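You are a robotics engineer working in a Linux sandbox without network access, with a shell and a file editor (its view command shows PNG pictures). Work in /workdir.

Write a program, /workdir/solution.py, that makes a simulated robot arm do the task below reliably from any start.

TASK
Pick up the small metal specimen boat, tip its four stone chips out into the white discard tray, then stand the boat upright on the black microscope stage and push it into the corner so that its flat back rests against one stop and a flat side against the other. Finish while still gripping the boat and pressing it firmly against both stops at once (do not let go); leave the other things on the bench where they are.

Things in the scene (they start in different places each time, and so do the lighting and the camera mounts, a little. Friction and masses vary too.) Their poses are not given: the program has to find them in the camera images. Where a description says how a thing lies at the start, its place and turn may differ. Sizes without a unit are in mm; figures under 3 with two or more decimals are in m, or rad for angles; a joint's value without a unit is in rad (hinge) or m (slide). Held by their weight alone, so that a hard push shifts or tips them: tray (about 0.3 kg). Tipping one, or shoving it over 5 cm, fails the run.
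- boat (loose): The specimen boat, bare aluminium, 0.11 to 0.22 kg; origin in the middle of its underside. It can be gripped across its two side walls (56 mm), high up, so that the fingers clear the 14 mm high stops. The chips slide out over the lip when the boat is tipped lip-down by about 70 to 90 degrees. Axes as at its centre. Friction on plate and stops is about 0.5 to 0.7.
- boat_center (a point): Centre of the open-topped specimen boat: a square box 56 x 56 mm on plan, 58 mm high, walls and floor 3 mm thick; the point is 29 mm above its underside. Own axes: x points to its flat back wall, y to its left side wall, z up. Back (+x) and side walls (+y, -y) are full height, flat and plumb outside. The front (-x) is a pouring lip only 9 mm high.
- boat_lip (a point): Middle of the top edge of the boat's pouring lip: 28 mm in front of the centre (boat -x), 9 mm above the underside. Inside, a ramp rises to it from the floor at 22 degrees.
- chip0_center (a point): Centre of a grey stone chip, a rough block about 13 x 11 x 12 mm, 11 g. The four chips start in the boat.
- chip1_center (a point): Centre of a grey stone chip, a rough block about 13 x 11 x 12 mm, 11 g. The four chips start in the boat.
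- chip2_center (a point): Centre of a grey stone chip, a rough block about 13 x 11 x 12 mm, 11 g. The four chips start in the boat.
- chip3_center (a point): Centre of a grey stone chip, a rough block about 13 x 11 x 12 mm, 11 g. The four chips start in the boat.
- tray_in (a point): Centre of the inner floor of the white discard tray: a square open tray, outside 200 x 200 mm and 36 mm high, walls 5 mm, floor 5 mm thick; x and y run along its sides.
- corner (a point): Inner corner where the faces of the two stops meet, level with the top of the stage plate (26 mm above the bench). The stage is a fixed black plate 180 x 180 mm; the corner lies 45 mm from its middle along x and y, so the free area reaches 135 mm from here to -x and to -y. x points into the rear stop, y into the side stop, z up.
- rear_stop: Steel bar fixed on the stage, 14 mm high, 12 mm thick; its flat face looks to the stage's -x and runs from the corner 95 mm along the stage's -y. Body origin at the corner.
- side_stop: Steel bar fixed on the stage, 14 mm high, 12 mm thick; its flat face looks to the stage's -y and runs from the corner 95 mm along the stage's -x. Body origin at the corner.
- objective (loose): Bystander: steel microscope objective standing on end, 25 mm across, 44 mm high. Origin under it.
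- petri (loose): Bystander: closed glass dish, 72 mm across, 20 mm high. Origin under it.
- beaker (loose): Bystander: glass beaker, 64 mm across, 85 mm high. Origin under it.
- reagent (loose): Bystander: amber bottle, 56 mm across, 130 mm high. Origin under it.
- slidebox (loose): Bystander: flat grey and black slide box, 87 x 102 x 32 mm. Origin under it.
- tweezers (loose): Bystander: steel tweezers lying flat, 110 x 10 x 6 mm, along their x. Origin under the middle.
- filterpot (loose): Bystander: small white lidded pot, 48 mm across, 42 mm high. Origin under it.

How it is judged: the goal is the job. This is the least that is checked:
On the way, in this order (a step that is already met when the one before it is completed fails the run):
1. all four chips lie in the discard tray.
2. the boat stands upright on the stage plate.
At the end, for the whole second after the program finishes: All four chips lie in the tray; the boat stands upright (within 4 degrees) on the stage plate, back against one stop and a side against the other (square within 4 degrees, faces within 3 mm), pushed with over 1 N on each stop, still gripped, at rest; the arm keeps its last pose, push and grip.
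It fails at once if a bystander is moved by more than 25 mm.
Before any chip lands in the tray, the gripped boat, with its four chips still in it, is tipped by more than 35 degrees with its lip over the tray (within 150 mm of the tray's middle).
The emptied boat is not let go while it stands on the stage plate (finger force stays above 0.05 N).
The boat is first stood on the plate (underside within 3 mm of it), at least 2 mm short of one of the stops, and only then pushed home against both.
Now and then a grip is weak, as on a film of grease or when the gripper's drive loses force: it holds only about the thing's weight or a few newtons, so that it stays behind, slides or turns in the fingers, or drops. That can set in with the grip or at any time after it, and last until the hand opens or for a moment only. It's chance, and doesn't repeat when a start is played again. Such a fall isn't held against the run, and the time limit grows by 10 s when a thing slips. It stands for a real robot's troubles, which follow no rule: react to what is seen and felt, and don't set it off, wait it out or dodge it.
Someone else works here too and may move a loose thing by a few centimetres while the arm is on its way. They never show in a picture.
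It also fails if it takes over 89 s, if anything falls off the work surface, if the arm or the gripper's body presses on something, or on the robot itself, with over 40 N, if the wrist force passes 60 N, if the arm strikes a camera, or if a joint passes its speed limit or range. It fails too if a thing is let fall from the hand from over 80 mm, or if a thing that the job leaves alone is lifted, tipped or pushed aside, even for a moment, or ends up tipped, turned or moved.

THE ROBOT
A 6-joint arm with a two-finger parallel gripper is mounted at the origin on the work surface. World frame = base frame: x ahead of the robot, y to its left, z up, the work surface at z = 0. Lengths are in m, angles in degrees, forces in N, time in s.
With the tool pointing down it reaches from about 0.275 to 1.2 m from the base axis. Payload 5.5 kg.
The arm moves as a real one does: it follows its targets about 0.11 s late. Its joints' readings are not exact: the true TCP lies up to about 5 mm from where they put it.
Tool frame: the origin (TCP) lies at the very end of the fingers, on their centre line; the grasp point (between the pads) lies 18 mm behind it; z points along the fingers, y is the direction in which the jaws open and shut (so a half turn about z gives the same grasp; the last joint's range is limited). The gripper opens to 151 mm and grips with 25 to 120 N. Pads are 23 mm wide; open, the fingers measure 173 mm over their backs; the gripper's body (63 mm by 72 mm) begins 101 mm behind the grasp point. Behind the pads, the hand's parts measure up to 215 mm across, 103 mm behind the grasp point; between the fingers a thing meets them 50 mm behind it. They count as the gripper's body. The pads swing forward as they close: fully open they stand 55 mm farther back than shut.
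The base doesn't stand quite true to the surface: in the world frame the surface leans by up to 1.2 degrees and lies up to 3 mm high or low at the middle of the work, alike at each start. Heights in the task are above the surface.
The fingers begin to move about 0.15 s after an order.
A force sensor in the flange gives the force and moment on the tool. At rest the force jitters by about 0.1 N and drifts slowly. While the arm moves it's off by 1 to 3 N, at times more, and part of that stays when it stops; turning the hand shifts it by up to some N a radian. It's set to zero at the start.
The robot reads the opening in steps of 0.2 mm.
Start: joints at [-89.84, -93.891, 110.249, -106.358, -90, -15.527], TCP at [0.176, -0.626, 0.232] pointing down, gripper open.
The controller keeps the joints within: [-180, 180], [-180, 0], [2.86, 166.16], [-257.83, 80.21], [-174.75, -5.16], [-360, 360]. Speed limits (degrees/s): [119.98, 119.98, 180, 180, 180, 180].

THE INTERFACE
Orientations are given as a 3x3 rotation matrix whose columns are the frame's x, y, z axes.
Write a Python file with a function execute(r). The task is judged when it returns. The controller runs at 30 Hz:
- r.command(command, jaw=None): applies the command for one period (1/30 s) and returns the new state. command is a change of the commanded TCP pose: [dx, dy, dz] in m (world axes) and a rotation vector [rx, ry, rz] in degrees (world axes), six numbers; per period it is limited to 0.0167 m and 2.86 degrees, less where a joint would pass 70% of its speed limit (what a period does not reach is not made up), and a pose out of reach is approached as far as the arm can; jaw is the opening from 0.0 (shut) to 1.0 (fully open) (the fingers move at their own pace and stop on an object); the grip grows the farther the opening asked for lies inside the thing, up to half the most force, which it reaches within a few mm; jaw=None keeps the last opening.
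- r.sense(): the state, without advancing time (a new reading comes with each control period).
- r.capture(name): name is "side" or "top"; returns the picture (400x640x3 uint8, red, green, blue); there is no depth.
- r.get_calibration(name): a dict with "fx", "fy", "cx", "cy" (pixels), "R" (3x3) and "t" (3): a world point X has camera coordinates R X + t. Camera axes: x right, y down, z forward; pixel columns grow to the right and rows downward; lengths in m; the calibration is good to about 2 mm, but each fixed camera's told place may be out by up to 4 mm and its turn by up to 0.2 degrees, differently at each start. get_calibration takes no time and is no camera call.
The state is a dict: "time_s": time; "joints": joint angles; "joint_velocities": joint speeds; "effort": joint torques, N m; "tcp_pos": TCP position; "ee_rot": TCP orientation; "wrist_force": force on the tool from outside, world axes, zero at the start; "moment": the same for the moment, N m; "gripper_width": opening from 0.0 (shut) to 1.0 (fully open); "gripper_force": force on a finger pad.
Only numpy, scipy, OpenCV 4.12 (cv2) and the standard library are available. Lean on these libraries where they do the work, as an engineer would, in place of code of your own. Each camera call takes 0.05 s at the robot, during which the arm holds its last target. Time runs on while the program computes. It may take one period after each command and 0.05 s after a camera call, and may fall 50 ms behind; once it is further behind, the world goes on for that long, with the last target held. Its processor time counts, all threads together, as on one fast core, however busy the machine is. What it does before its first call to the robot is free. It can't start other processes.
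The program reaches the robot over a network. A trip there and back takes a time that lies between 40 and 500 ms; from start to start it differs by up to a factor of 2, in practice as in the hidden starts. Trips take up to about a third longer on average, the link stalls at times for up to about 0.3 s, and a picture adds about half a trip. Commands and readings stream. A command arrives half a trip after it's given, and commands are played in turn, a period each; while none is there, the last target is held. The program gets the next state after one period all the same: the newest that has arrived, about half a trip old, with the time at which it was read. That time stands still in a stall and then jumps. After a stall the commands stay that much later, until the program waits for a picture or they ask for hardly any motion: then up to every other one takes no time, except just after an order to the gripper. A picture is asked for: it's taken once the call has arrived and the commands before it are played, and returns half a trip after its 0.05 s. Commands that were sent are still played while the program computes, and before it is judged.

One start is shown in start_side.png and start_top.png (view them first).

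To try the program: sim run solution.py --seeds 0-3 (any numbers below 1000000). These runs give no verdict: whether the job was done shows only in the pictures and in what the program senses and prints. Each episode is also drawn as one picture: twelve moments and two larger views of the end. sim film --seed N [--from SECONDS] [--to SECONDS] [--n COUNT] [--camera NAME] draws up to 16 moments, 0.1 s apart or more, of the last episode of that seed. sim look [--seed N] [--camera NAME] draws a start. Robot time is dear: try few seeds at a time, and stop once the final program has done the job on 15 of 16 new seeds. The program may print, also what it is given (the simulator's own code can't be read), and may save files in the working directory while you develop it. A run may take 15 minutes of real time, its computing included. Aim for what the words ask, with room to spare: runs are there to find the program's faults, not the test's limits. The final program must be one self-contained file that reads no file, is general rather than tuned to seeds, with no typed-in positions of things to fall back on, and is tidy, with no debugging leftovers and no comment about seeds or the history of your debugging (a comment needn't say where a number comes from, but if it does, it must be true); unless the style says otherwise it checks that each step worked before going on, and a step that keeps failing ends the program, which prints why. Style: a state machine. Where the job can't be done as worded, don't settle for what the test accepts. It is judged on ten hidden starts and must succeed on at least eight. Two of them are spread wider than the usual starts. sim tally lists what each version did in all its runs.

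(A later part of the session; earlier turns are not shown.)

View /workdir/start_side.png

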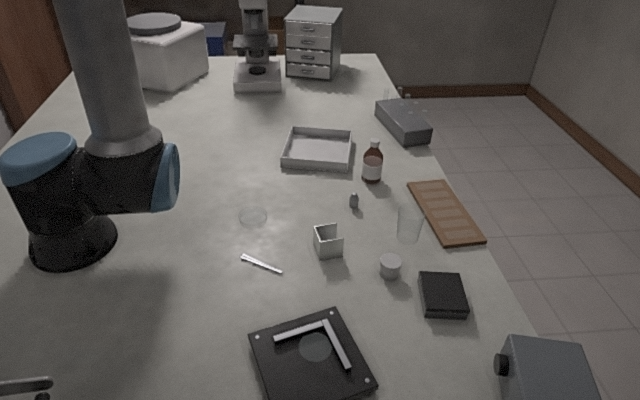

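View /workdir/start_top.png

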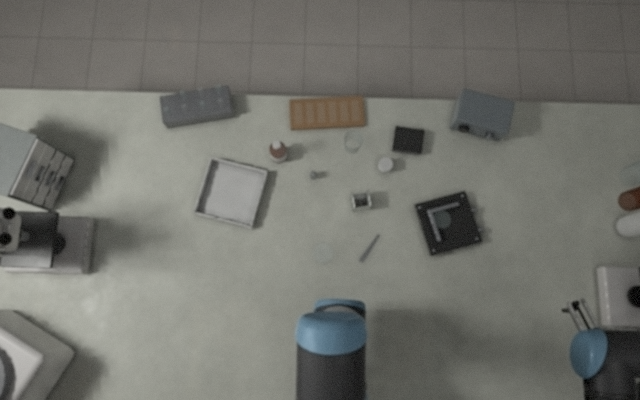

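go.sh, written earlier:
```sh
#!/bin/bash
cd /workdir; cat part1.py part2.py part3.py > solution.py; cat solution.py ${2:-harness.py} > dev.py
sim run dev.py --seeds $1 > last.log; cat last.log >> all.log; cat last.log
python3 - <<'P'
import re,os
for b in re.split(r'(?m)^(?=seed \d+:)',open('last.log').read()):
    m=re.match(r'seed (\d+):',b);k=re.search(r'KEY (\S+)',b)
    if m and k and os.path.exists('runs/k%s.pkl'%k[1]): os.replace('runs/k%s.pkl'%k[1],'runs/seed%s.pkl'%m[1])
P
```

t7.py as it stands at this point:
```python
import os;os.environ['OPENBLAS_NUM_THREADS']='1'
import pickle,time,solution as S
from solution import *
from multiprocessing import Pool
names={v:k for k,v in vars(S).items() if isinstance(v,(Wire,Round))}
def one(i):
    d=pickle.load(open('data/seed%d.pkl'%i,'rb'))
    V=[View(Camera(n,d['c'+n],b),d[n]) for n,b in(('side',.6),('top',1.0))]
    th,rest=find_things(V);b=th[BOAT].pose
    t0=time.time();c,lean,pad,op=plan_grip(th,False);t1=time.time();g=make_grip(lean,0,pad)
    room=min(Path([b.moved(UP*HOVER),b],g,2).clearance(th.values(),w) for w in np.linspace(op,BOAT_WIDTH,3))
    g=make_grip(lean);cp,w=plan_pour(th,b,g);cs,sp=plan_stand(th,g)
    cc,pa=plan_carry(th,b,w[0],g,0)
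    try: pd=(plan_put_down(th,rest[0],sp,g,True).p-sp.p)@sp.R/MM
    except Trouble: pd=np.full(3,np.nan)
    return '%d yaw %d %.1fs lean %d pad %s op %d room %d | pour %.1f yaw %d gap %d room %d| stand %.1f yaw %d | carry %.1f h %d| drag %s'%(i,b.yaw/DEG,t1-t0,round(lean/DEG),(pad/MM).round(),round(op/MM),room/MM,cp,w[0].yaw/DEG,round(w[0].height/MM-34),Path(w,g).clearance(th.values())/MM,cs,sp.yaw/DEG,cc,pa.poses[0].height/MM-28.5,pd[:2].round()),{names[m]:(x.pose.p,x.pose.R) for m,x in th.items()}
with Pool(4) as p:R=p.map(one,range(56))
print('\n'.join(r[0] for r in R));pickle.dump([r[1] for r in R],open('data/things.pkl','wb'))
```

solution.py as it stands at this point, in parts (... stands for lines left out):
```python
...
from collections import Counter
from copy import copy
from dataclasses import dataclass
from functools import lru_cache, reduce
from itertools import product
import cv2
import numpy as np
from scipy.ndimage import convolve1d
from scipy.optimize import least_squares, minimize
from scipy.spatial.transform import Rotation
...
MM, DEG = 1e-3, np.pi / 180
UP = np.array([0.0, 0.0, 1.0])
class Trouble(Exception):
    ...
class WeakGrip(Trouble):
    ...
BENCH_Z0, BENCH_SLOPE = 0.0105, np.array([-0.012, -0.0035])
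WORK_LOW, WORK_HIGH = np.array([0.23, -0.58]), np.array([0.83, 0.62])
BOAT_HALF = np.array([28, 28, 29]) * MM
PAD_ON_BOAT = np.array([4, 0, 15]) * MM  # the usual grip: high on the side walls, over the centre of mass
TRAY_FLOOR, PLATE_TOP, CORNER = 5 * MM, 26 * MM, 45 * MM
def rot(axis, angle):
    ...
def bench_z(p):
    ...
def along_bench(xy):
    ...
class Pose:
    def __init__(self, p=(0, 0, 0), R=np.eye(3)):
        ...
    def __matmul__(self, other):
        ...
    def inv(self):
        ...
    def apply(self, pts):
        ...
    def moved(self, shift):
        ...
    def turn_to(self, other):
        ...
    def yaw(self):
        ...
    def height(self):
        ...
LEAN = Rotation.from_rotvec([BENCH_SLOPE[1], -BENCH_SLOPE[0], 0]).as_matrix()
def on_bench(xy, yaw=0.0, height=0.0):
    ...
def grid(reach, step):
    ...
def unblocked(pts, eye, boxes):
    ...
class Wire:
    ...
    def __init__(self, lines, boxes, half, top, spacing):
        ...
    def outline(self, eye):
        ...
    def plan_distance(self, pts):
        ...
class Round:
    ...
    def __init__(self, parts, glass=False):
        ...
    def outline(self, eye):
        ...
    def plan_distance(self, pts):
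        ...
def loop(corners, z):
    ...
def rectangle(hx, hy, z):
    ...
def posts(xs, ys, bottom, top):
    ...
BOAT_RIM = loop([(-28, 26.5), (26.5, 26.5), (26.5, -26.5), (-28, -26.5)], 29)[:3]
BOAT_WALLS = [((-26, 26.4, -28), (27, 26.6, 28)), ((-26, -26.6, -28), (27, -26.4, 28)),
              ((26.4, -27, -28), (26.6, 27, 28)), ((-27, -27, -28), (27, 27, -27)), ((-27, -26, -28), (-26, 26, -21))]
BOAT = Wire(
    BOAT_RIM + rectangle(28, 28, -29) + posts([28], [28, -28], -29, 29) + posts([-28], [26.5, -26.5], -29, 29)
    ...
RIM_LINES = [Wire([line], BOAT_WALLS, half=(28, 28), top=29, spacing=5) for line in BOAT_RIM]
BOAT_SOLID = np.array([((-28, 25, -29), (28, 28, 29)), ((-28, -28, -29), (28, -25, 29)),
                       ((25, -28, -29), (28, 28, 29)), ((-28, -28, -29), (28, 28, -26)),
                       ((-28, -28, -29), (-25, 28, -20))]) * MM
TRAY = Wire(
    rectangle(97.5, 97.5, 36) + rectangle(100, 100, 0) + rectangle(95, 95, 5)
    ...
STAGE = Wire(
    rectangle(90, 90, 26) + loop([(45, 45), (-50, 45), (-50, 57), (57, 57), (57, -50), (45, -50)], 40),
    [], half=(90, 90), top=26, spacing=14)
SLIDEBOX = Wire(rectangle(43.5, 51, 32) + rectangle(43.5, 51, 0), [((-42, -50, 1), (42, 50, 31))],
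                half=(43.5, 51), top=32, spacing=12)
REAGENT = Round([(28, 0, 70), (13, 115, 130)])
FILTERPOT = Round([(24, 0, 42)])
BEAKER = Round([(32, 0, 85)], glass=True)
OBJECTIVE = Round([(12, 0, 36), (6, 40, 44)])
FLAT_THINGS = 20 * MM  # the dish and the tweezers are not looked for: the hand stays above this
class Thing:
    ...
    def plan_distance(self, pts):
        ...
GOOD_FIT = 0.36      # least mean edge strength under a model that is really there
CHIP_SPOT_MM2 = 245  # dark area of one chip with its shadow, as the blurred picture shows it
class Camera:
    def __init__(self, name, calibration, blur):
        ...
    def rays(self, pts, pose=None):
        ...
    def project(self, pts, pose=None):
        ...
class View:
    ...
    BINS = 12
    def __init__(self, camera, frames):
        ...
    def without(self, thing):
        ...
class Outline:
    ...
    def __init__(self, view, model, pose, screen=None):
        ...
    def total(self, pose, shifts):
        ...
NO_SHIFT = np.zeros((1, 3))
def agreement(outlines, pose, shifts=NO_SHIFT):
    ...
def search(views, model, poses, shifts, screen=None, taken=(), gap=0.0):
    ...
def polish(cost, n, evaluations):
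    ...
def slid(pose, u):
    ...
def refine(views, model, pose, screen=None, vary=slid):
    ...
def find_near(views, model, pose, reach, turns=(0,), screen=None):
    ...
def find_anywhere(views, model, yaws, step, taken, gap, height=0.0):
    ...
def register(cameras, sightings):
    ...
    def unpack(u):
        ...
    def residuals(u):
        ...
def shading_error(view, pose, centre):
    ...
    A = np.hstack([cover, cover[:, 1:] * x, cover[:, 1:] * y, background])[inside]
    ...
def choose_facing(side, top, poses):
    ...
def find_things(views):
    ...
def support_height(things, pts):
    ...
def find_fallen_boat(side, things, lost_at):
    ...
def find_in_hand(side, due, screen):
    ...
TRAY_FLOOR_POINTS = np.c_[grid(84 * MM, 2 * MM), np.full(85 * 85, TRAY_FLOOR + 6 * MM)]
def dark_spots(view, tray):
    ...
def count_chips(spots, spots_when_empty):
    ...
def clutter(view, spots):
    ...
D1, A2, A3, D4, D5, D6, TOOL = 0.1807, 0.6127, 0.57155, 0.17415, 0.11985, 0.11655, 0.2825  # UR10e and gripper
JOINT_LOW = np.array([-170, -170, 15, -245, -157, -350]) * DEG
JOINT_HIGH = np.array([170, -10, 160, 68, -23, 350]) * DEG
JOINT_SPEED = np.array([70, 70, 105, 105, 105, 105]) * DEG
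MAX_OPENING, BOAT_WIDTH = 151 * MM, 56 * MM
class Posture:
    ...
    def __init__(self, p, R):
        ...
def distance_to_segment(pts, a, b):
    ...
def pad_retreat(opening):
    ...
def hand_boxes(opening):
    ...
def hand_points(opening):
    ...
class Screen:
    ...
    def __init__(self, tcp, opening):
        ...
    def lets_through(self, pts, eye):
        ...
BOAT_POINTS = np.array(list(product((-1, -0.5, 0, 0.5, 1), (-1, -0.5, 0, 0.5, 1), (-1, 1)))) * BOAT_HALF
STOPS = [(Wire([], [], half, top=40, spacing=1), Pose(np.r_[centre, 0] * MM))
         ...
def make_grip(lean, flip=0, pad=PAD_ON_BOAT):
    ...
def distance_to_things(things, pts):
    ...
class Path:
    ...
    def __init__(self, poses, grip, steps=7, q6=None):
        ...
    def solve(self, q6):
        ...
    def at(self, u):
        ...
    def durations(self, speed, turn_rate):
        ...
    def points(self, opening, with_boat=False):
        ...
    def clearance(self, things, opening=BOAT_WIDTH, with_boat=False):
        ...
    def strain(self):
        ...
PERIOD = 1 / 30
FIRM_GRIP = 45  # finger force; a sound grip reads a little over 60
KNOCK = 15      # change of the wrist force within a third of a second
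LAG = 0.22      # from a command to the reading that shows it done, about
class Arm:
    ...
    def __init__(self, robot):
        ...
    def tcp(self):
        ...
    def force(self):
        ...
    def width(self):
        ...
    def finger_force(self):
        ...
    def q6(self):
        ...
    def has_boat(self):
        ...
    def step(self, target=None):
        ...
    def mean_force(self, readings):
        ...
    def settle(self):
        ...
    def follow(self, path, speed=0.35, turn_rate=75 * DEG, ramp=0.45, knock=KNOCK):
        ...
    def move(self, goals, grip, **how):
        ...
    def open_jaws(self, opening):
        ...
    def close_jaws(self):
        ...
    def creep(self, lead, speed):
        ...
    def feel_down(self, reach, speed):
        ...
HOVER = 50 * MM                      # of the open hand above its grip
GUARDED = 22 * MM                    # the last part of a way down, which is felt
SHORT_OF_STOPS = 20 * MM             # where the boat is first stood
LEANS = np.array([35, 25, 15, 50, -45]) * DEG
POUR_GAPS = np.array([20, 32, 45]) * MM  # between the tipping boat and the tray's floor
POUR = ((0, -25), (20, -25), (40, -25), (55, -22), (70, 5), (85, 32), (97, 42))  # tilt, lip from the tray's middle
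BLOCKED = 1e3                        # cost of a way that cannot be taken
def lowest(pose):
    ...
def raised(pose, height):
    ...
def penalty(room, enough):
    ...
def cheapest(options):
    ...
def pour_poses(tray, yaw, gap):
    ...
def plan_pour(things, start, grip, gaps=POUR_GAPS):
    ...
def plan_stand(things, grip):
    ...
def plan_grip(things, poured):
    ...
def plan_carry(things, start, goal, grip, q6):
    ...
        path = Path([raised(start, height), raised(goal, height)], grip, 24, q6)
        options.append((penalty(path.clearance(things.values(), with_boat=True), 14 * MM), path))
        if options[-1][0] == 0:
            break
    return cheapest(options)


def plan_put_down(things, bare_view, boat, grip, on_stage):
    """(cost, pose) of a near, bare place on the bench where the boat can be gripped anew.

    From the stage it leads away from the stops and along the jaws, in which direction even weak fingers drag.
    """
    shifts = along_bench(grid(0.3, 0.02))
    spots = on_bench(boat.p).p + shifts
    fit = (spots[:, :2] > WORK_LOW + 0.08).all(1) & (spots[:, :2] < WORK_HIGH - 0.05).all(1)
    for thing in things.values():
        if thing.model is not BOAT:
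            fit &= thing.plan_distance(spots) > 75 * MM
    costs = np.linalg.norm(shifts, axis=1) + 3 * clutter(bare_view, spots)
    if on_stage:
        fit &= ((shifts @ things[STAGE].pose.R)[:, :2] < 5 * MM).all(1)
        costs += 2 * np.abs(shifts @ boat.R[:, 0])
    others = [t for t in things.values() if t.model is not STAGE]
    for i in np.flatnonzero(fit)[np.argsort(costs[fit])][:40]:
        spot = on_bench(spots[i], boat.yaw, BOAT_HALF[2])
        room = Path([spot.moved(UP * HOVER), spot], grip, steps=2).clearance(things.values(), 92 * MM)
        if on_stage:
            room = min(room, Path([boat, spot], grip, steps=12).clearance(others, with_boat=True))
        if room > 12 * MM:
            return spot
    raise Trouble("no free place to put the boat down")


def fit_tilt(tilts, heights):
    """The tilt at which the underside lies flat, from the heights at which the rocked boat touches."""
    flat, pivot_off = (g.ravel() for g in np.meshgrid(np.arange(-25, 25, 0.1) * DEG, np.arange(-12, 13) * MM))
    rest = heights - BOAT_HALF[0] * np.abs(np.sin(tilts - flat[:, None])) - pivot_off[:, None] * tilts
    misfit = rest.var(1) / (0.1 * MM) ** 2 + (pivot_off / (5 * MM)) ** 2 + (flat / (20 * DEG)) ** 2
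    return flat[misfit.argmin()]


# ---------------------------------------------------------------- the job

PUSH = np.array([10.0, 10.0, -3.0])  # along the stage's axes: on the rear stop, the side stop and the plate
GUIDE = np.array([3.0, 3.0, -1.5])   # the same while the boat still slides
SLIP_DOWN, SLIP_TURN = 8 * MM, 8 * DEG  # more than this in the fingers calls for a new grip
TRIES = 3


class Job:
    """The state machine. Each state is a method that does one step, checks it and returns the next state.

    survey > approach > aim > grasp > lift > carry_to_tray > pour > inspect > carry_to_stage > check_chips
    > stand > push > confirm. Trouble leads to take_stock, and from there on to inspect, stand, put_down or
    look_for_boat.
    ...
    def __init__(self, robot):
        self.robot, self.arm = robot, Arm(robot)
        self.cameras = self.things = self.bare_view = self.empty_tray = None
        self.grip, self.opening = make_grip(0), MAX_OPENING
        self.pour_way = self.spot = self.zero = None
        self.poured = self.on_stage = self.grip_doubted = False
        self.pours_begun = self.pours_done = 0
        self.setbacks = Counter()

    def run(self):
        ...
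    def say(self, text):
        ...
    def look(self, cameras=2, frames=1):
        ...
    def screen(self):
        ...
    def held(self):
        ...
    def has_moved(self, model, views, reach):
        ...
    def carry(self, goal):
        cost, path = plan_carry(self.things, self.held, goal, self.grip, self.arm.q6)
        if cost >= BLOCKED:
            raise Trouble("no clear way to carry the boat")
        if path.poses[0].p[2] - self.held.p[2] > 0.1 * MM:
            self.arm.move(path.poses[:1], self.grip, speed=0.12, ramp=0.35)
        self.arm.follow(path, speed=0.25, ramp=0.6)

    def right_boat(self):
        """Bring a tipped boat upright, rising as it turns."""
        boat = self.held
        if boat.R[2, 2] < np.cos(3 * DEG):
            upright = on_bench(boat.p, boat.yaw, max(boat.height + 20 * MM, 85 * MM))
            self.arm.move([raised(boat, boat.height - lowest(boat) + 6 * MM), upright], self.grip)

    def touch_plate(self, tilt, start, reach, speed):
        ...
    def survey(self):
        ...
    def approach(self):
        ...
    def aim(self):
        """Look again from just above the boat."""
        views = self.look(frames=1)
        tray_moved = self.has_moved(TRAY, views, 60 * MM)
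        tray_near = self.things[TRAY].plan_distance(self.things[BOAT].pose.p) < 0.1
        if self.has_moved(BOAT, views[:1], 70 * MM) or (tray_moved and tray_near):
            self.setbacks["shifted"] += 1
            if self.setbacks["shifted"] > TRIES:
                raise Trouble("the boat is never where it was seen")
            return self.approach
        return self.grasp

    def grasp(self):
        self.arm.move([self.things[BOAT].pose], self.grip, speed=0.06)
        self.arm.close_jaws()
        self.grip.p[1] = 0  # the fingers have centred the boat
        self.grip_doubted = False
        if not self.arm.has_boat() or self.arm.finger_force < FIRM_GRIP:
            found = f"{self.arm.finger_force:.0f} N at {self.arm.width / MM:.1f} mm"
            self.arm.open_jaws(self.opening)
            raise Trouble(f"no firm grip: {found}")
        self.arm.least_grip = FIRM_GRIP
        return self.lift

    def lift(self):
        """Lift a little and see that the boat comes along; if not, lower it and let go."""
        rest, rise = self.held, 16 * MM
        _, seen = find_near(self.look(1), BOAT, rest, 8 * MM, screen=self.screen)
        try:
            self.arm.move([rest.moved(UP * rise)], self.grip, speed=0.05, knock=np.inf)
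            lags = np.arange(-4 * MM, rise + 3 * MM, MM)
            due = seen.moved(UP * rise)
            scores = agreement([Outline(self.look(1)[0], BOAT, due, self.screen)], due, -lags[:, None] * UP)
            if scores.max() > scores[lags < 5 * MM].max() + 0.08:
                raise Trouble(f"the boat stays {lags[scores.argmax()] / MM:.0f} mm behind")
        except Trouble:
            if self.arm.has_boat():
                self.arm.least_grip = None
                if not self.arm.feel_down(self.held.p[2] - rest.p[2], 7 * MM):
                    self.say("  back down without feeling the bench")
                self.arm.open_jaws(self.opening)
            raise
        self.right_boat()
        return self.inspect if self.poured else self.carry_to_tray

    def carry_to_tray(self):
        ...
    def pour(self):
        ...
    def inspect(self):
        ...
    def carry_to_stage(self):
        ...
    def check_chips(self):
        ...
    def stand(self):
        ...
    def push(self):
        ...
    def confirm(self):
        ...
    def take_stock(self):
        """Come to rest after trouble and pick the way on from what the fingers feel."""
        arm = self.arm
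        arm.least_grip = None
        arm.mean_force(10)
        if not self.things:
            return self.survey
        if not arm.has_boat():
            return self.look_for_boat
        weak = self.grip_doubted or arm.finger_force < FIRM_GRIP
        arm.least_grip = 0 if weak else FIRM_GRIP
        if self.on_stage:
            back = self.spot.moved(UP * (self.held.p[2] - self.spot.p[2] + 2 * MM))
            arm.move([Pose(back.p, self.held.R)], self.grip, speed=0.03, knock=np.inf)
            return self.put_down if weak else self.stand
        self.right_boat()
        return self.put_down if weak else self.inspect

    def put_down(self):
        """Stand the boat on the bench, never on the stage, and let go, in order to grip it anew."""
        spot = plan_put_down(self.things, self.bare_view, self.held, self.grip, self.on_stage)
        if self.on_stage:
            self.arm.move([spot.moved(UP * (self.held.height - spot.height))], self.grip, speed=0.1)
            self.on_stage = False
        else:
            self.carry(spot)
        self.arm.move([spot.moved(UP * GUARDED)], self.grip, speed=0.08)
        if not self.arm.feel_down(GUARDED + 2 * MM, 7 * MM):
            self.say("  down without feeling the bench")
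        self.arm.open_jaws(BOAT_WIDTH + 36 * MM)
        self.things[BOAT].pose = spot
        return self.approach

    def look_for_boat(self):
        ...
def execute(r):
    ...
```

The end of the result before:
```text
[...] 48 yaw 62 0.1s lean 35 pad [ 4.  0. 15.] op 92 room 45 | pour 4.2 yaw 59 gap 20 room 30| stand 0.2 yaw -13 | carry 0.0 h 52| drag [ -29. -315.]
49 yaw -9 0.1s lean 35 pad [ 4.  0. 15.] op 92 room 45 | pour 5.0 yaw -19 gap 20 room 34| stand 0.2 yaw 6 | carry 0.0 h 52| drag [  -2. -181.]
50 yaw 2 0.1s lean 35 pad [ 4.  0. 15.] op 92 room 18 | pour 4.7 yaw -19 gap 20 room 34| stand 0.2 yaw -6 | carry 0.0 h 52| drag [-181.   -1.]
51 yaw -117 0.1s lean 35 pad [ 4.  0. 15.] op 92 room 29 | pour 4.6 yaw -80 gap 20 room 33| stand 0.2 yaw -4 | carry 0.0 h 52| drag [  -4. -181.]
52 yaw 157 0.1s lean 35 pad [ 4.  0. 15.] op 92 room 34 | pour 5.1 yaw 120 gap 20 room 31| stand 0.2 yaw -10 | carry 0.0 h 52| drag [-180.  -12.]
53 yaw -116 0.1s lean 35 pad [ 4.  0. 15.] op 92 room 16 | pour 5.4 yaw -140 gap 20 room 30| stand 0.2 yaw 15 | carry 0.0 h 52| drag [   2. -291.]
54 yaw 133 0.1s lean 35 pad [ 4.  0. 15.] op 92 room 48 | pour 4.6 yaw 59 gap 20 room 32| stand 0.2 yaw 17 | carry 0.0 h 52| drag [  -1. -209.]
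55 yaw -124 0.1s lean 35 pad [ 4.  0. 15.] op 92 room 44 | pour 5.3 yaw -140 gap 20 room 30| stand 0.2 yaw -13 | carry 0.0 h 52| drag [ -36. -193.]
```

```bash
cd /workdir; python3 - <<'E'
t=open('part3.py').read()
a=t.index("def plan_put_down"); b=t.index("def fit_tilt")
t=t[:a]+'''def plan_put_down(things, bare_view, boat, grip, on_stage):
    """Poses that lead to a near, bare place on the bench where the boat can be gripped anew.

    Off the stage the boat only moves along the jaws and turns, for even weak fingers can drag it so.
    """
    stage = things[STAGE].pose
    if on_stage:
        away = boat.R[:, 1] * -np.sign(boat.R[:, 1] @ (stage.R[:, 0] + stage.R[:, 1]))
        boat = boat.moved(25 * MM * away)
    shifts = along_bench(grid(0.3, 0.02))
    spots = on_bench(boat.p).p + shifts
    fit = (spots[:, :2] > WORK_LOW).all(1) & (spots[:, :2] < WORK_HIGH - 0.05).all(1)
    for thing in things.values():
        if thing.model is not BOAT:
            fit &= thing.plan_distance(spots) > 70 * MM
    if on_stage:
        fit &= ((shifts @ stage.R)[:, :2] < 5 * MM).all(1)
    costs = np.linalg.norm(shifts, axis=1) + 3 * clutter(bare_view, spots)
    others = [t for t in things.values() if t.model is not STAGE]
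    for i in np.flatnonzero(fit)[np.argsort(costs[fit])][:40]:
        yaw = np.arctan2(shifts[i, 1], shifts[i, 0]) + np.pi / 2 if on_stage else boat.yaw
        way = [on_bench(spots[i], yaw, BOAT_HALF[2])]
        room = Path([way[0].moved(UP * HOVER), way[0]], grip, steps=2).clearance(things.values(), 92 * MM)
        if on_stage:
            way = [boat, on_bench(boat.p, yaw, boat.height), on_bench(spots[i], yaw, boat.height)] + way
            room = min(room, Path(way, grip).clearance(others, with_boat=True))
        if room > 12 * MM:
            return way
    raise Trouble("no free place to put the boat down")


'''+t[b:]
t=t.replace('''        spot = plan_put_down(self.things, self.bare_view, self.held, self.grip, self.on_stage)
        if self.on_stage:
            self.arm.move([spot.moved(UP * (self.held.height - spot.height))], self.grip, speed=0.1)
''','''        *drag, spot = plan_put_down(self.things, self.bare_view, self.held, self.grip, self.on_stage)
        if self.on_stage:
            self.arm.move(drag, self.grip, speed=0.1, ramp=0.3)
''')
t=t.replace('''        self.arm.open_jaws(BOAT_WIDTH + 36 * MM)
        self.things[BOAT].pose = spot
        return self.approach''','''        self.let_go(spot)
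        return self.approach''')
t=t.replace('''    def right_boat(self):''','''    def let_go(self, where):
        self.arm.open_jaws(self.opening)
        self.things[BOAT].pose, self.located = where, True

    def right_boat(self):''')
t=t.replace("self.poured = self.on_stage = self.grip_doubted = False","self.located = self.poured = self.on_stage = self.grip_doubted = False")
t=t.replace('''            return self.look_for_boat
        weak''','''            return self.approach if self.located else self.look_for_boat
        weak''')
t=t.replace('''        """Look again from just above the boat."""
        views = self.look(frames=1)
''','''        """Look again from just above the boat."""
        self.located = False
        views = self.look()
''')
t=t.replace('''            self.arm.open_jaws(self.opening)
            raise Trouble(f"no firm''','''            if self.arm.has_boat():
                self.let_go(self.held)
            raise Trouble(f"no firm''')
t=t.replace('''                self.arm.open_jaws(self.opening)
            raise
''','''                self.let_go(rest)
            raise
''')
t=t.replace("from there on to inspect, stand, put_down or\n    look_for_boat.","from there on to approach, inspect, stand,\n    put_down or look_for_boat.")
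open('part3.py','w').write(t)
E
cat part1.py part2.py part3.py > solution.py; sed -i 's/plan_put_down(th,rest\[0\],sp,g,True).p/plan_put_down(th,rest[0],sp,g,True)[-1].p/' t7.py; python3 t7.py | sed 's/.*drag//' | paste - - - - - - - -; ./go.sh 14-21 | grep -v -E "s  (survey|approach|aim|grasp|lift|carry_to_tray|inspect|carry_to_stage|check_chips|confirm)$|KEY|drawn|printed"
```

```text
 [-171.  -29.]	 [-181.  -33.]	 [-161.  -23.]	 [-164.  -35.]	 [ -93. -184.]	 [   1. -171.]	 [-165.  -24.]	 [-170.  -36.]
 [-181.  -20.]	 [-160.  -41.]	 [-161.  -34.]	 [-104. -228.]	 [-140. -175.]	 [-161.  -34.]	 [-165.  -22.]	 [-161.  -35.]
 [-159.  -35.]	 [-161.  -37.]	 [-161.  -61.]	 [-170.  -31.]	 [-161.  -27.]	 [-161.  -34.]	 [-160.  -22.]	 [-161.  -32.]
 [-131. -146.]	 [-178.  -57.]	 [-161.  -34.]	 [-125. -261.]	 [   5. -206.]	 [-161.  -32.]	 [ -13. -209.]	 [-160.  -44.]
 [-158.  -53.]	 [-161.  -34.]	 [-170.  -44.]	 [-170.  -32.]	 [-160.  -32.]	 [-189.  -28.]	 [ -21. -204.]	 [-160.  -24.]
 [ -77. -179.]	 [-176.  -58.]	 [-171.  -79.]	 [-164.  -34.]	 [ -75. -198.]	 [-165.  -25.]	 [ -42. -201.]	 [ -45. -180.]
 [-104. -193.]	 [-161.  -25.]	 [-161.  -23.]	 [-157.  -59.]	 [-161.  -33.]	 [-130. -196.]	 [ -15. -209.]	 [-175.  -66.]
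seed 14: ran (61.2 s, 5.43 s of it while the program computed)
  peaks (forces smoothed over 0.04 s; joint_speed as a share of its limit): {'wrist_N': 13.9, 'joint_speed': 0.5}
      0.0 s    lean 50 degrees, opening 96 mm
     15.6 s  pour
     24.1 s    the boat sits 3 mm low and 1 degrees turned (fit 0.69)
     27.1 s    about 3.0 chips in the tray
     27.1 s  check_chips failed: chips are missing from the tray
     27.1 s  take_stock
     30.2 s    the boat sits 3 mm low and 1 degrees turned (fit 0.70)
     32.6 s  pour
     41.0 s    the boat sits 3 mm low and 0 degrees turned (fit 0.68)
     44.0 s    about 3.0 chips in the tray
     44.0 s  stand
     52.1 s    flat at 0.2 degrees, 1.1 mm above the plate as seen
     52.1 s  push
     59.3 s    home after 23.1 and 16.1 mm
     59.8 s  DONE: 9.0 N on the rear stop, 8.7 N on the side stop, 2.5 N on the plate, grip 64 N
seed 15: ran (52.02 s, 4.59 s of it while the program computed)
  peaks (forces smoothed over 0.04 s; joint_speed as a share of its limit): {'wrist_N': 14.91, 'joint_speed': 0.48}
      0.0 s    lean 35 degrees, opening 92 mm
     10.8 s    back down without feeling the bench
     11.2 s  lift failed: finger force fell to 17 N at 55.8 mm
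     11.2 s  take_stock
     11.6 s    lean 35 degrees, opening 92 mm
     21.5 s  pour
     30.4 s    the boat sits 1 mm low and 3 degrees turned (fit 0.70)
     33.5 s    about 3.3 chips in the tray
     33.5 s  stand
     43.4 s    flat at -4.0 degrees, 1.0 mm above the plate as seen
     43.4 s  push
     50.2 s    home after 20.8 and 15.4 mm
     50.6 s  DONE: 8.9 N on the rear stop, 8.9 N on the side stop, 2.9 N on the plate, grip 64 N
seed 16: ran (46.29 s, 5.17 s of it while the program computed)
  peaks (forces smoothed over 0.04 s; joint_speed as a share of its limit): {'wrist_N': 13.92, 'joint_speed': 0.41}; upsets: ['tray was moved 20 mm at 14.2 s']
      0.0 s    lean 50 degrees, opening 96 mm
     15.4 s    the tray is 19 mm from where it was
     16.8 s  pour
     25.6 s    the boat sits 6 mm low and 2 degrees turned (fit 0.72)
     28.7 s    about 4.2 chips in the tray
     28.7 s  stand
     36.9 s    flat at 0.3 degrees, 0.7 mm above the plate as seen
     36.9 s  push
     44.5 s    home after 23.3 and 21.9 mm
     44.9 s  DONE: 9.3 N on the rear stop, 8.7 N on the side stop, 2.5 N on the plate, grip 64 N
seed 17: ran (52.43 s, 4.49 s of it while the program computed)
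  peaks (forces smoothed over 0.04 s; joint_speed as a share of its limit): {'wrist_N': 13.24, 'joint_speed': 0.42}
      0.0 s    lean 35 degrees, opening 92 mm
     13.0 s  lift failed: finger force fell to 16 N at 55.8 mm
     13.0 s  take_stock
     13.4 s    lean 35 degrees, opening 92 mm
     22.5 s  pour
     31.1 s    the boat sits -2 mm low and 2 degrees turned (fit 0.70)
     33.5 s    about 3.7 chips in the tray
     33.5 s  stand
     41.4 s    flat at -0.4 degrees, 0.5 mm above the plate as seen
     41.4 s  push
     50.6 s    home after 23.6 and 10.8 mm
     51.1 s  DONE: 8.5 N on the rear stop, 9.5 N on the side stop, 3.6 N on the plate, grip 64 N
seed 18: ran (47.93 s, 4.23 s of it while the program computed)
  peaks (forces smoothed over 0.04 s; joint_speed as a share of its limit): {'wrist_N': 12.93, 'joint_speed': 0.54}; upsets: ['tray was moved 35 mm at 13.5 s']
      0.0 s    lean 35 degrees, opening 92 mm
     14.6 s    the tray is 35 mm from where it was
     15.9 s  pour
     24.7 s    the boat sits -1 mm low and 3 degrees turned (fit 0.67)
     27.8 s    about 5.1 chips in the tray
     27.8 s  stand
     35.9 s    flat at 0.1 degrees, -0.4 mm above the plate as seen
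     35.9 s  push
     46.1 s    home after 27.5 and 11.8 mm
     46.6 s  DONE: 8.5 N on the rear stop, 9.5 N on the side stop, 3.5 N on the plate, grip 64 N
seed 19: ran (42.07 s, 4.09 s of it while the program computed)
  peaks (forces smoothed over 0.04 s; joint_speed as a share of its limit): {'wrist_N': 12.19, 'joint_speed': 0.58}
      0.0 s    lean 35 degrees, opening 92 mm
     14.2 s  pour
     22.9 s    the boat sits -1 mm low and -0 degrees turned (fit 0.60)
     25.7 s    about 3.9 chips in the tray
     25.7 s  stand
     33.9 s    flat at -0.5 degrees, 0.2 mm above the plate as seen
     33.9 s  push
     40.2 s    home after 17.5 and 14.7 mm
     40.7 s  DONE: 9.0 N on the rear stop, 8.7 N on the side stop, 2.6 N on the plate, grip 64 N
seed 20: ran (63.76 s, 4.72 s of it while the program computed)
  peaks (forces smoothed over 0.04 s; joint_speed as a share of its limit): {'wrist_N': 12.62, 'joint_speed': 0.59}; upsets: ['tray was moved 26 mm at 6.6 s']
      0.0 s    lean 35 degrees, opening 92 mm
     13.7 s  pour
     16.0 s  pour failed: finger force fell to 22 N at 55.5 mm
     16.0 s  take_stock
     19.9 s    the boat sits 10 mm low and 2 degrees turned (fit 0.69)
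     19.9 s  inspect failed: the boat has slipped in the fingers
     19.9 s  take_stock
     20.6 s  put_down
     26.7 s    down without feeling the bench
     27.1 s    lean 35 degrees, opening 92 mm
     36.0 s  pour
     44.4 s    the boat sits 4 mm low and 1 degrees turned (fit 0.63)
     47.0 s    about 4.7 chips in the tray
     47.0 s  stand
     55.1 s    flat at -0.3 degrees, -0.0 mm above the plate as seen
     55.1 s  push
     61.9 s    home after 19.0 and 19.8 mm
     62.4 s  DONE: 8.6 N on the rear stop, 9.0 N on the side stop, 3.2 N on the plate, grip 64 N
seed 21: ran (42.73 s, 4.02 s of it while the program computed)
  peaks (forces smoothed over 0.04 s; joint_speed as a share of its limit): {'wrist_N': 12.59, 'joint_speed': 0.43}
      0.0 s    lean 35 degrees, opening 92 mm
     14.2 s  pour
     22.9 s    the boat sits 3 mm low and 2 degrees turned (fit 0.62)
     26.0 s    about 3.7 chips in the tray
     26.0 s  stand
     33.9 s    flat at 0.3 degrees, 1.3 mm above the plate as seen
     33.9 s  push
     40.9 s    home after 21.2 and 16.6 mm
     41.4 s  DONE: 9.2 N on the rear stop, 8.5 N on the side stop, 2.5 N on the plate, grip 64 N
8 run
```

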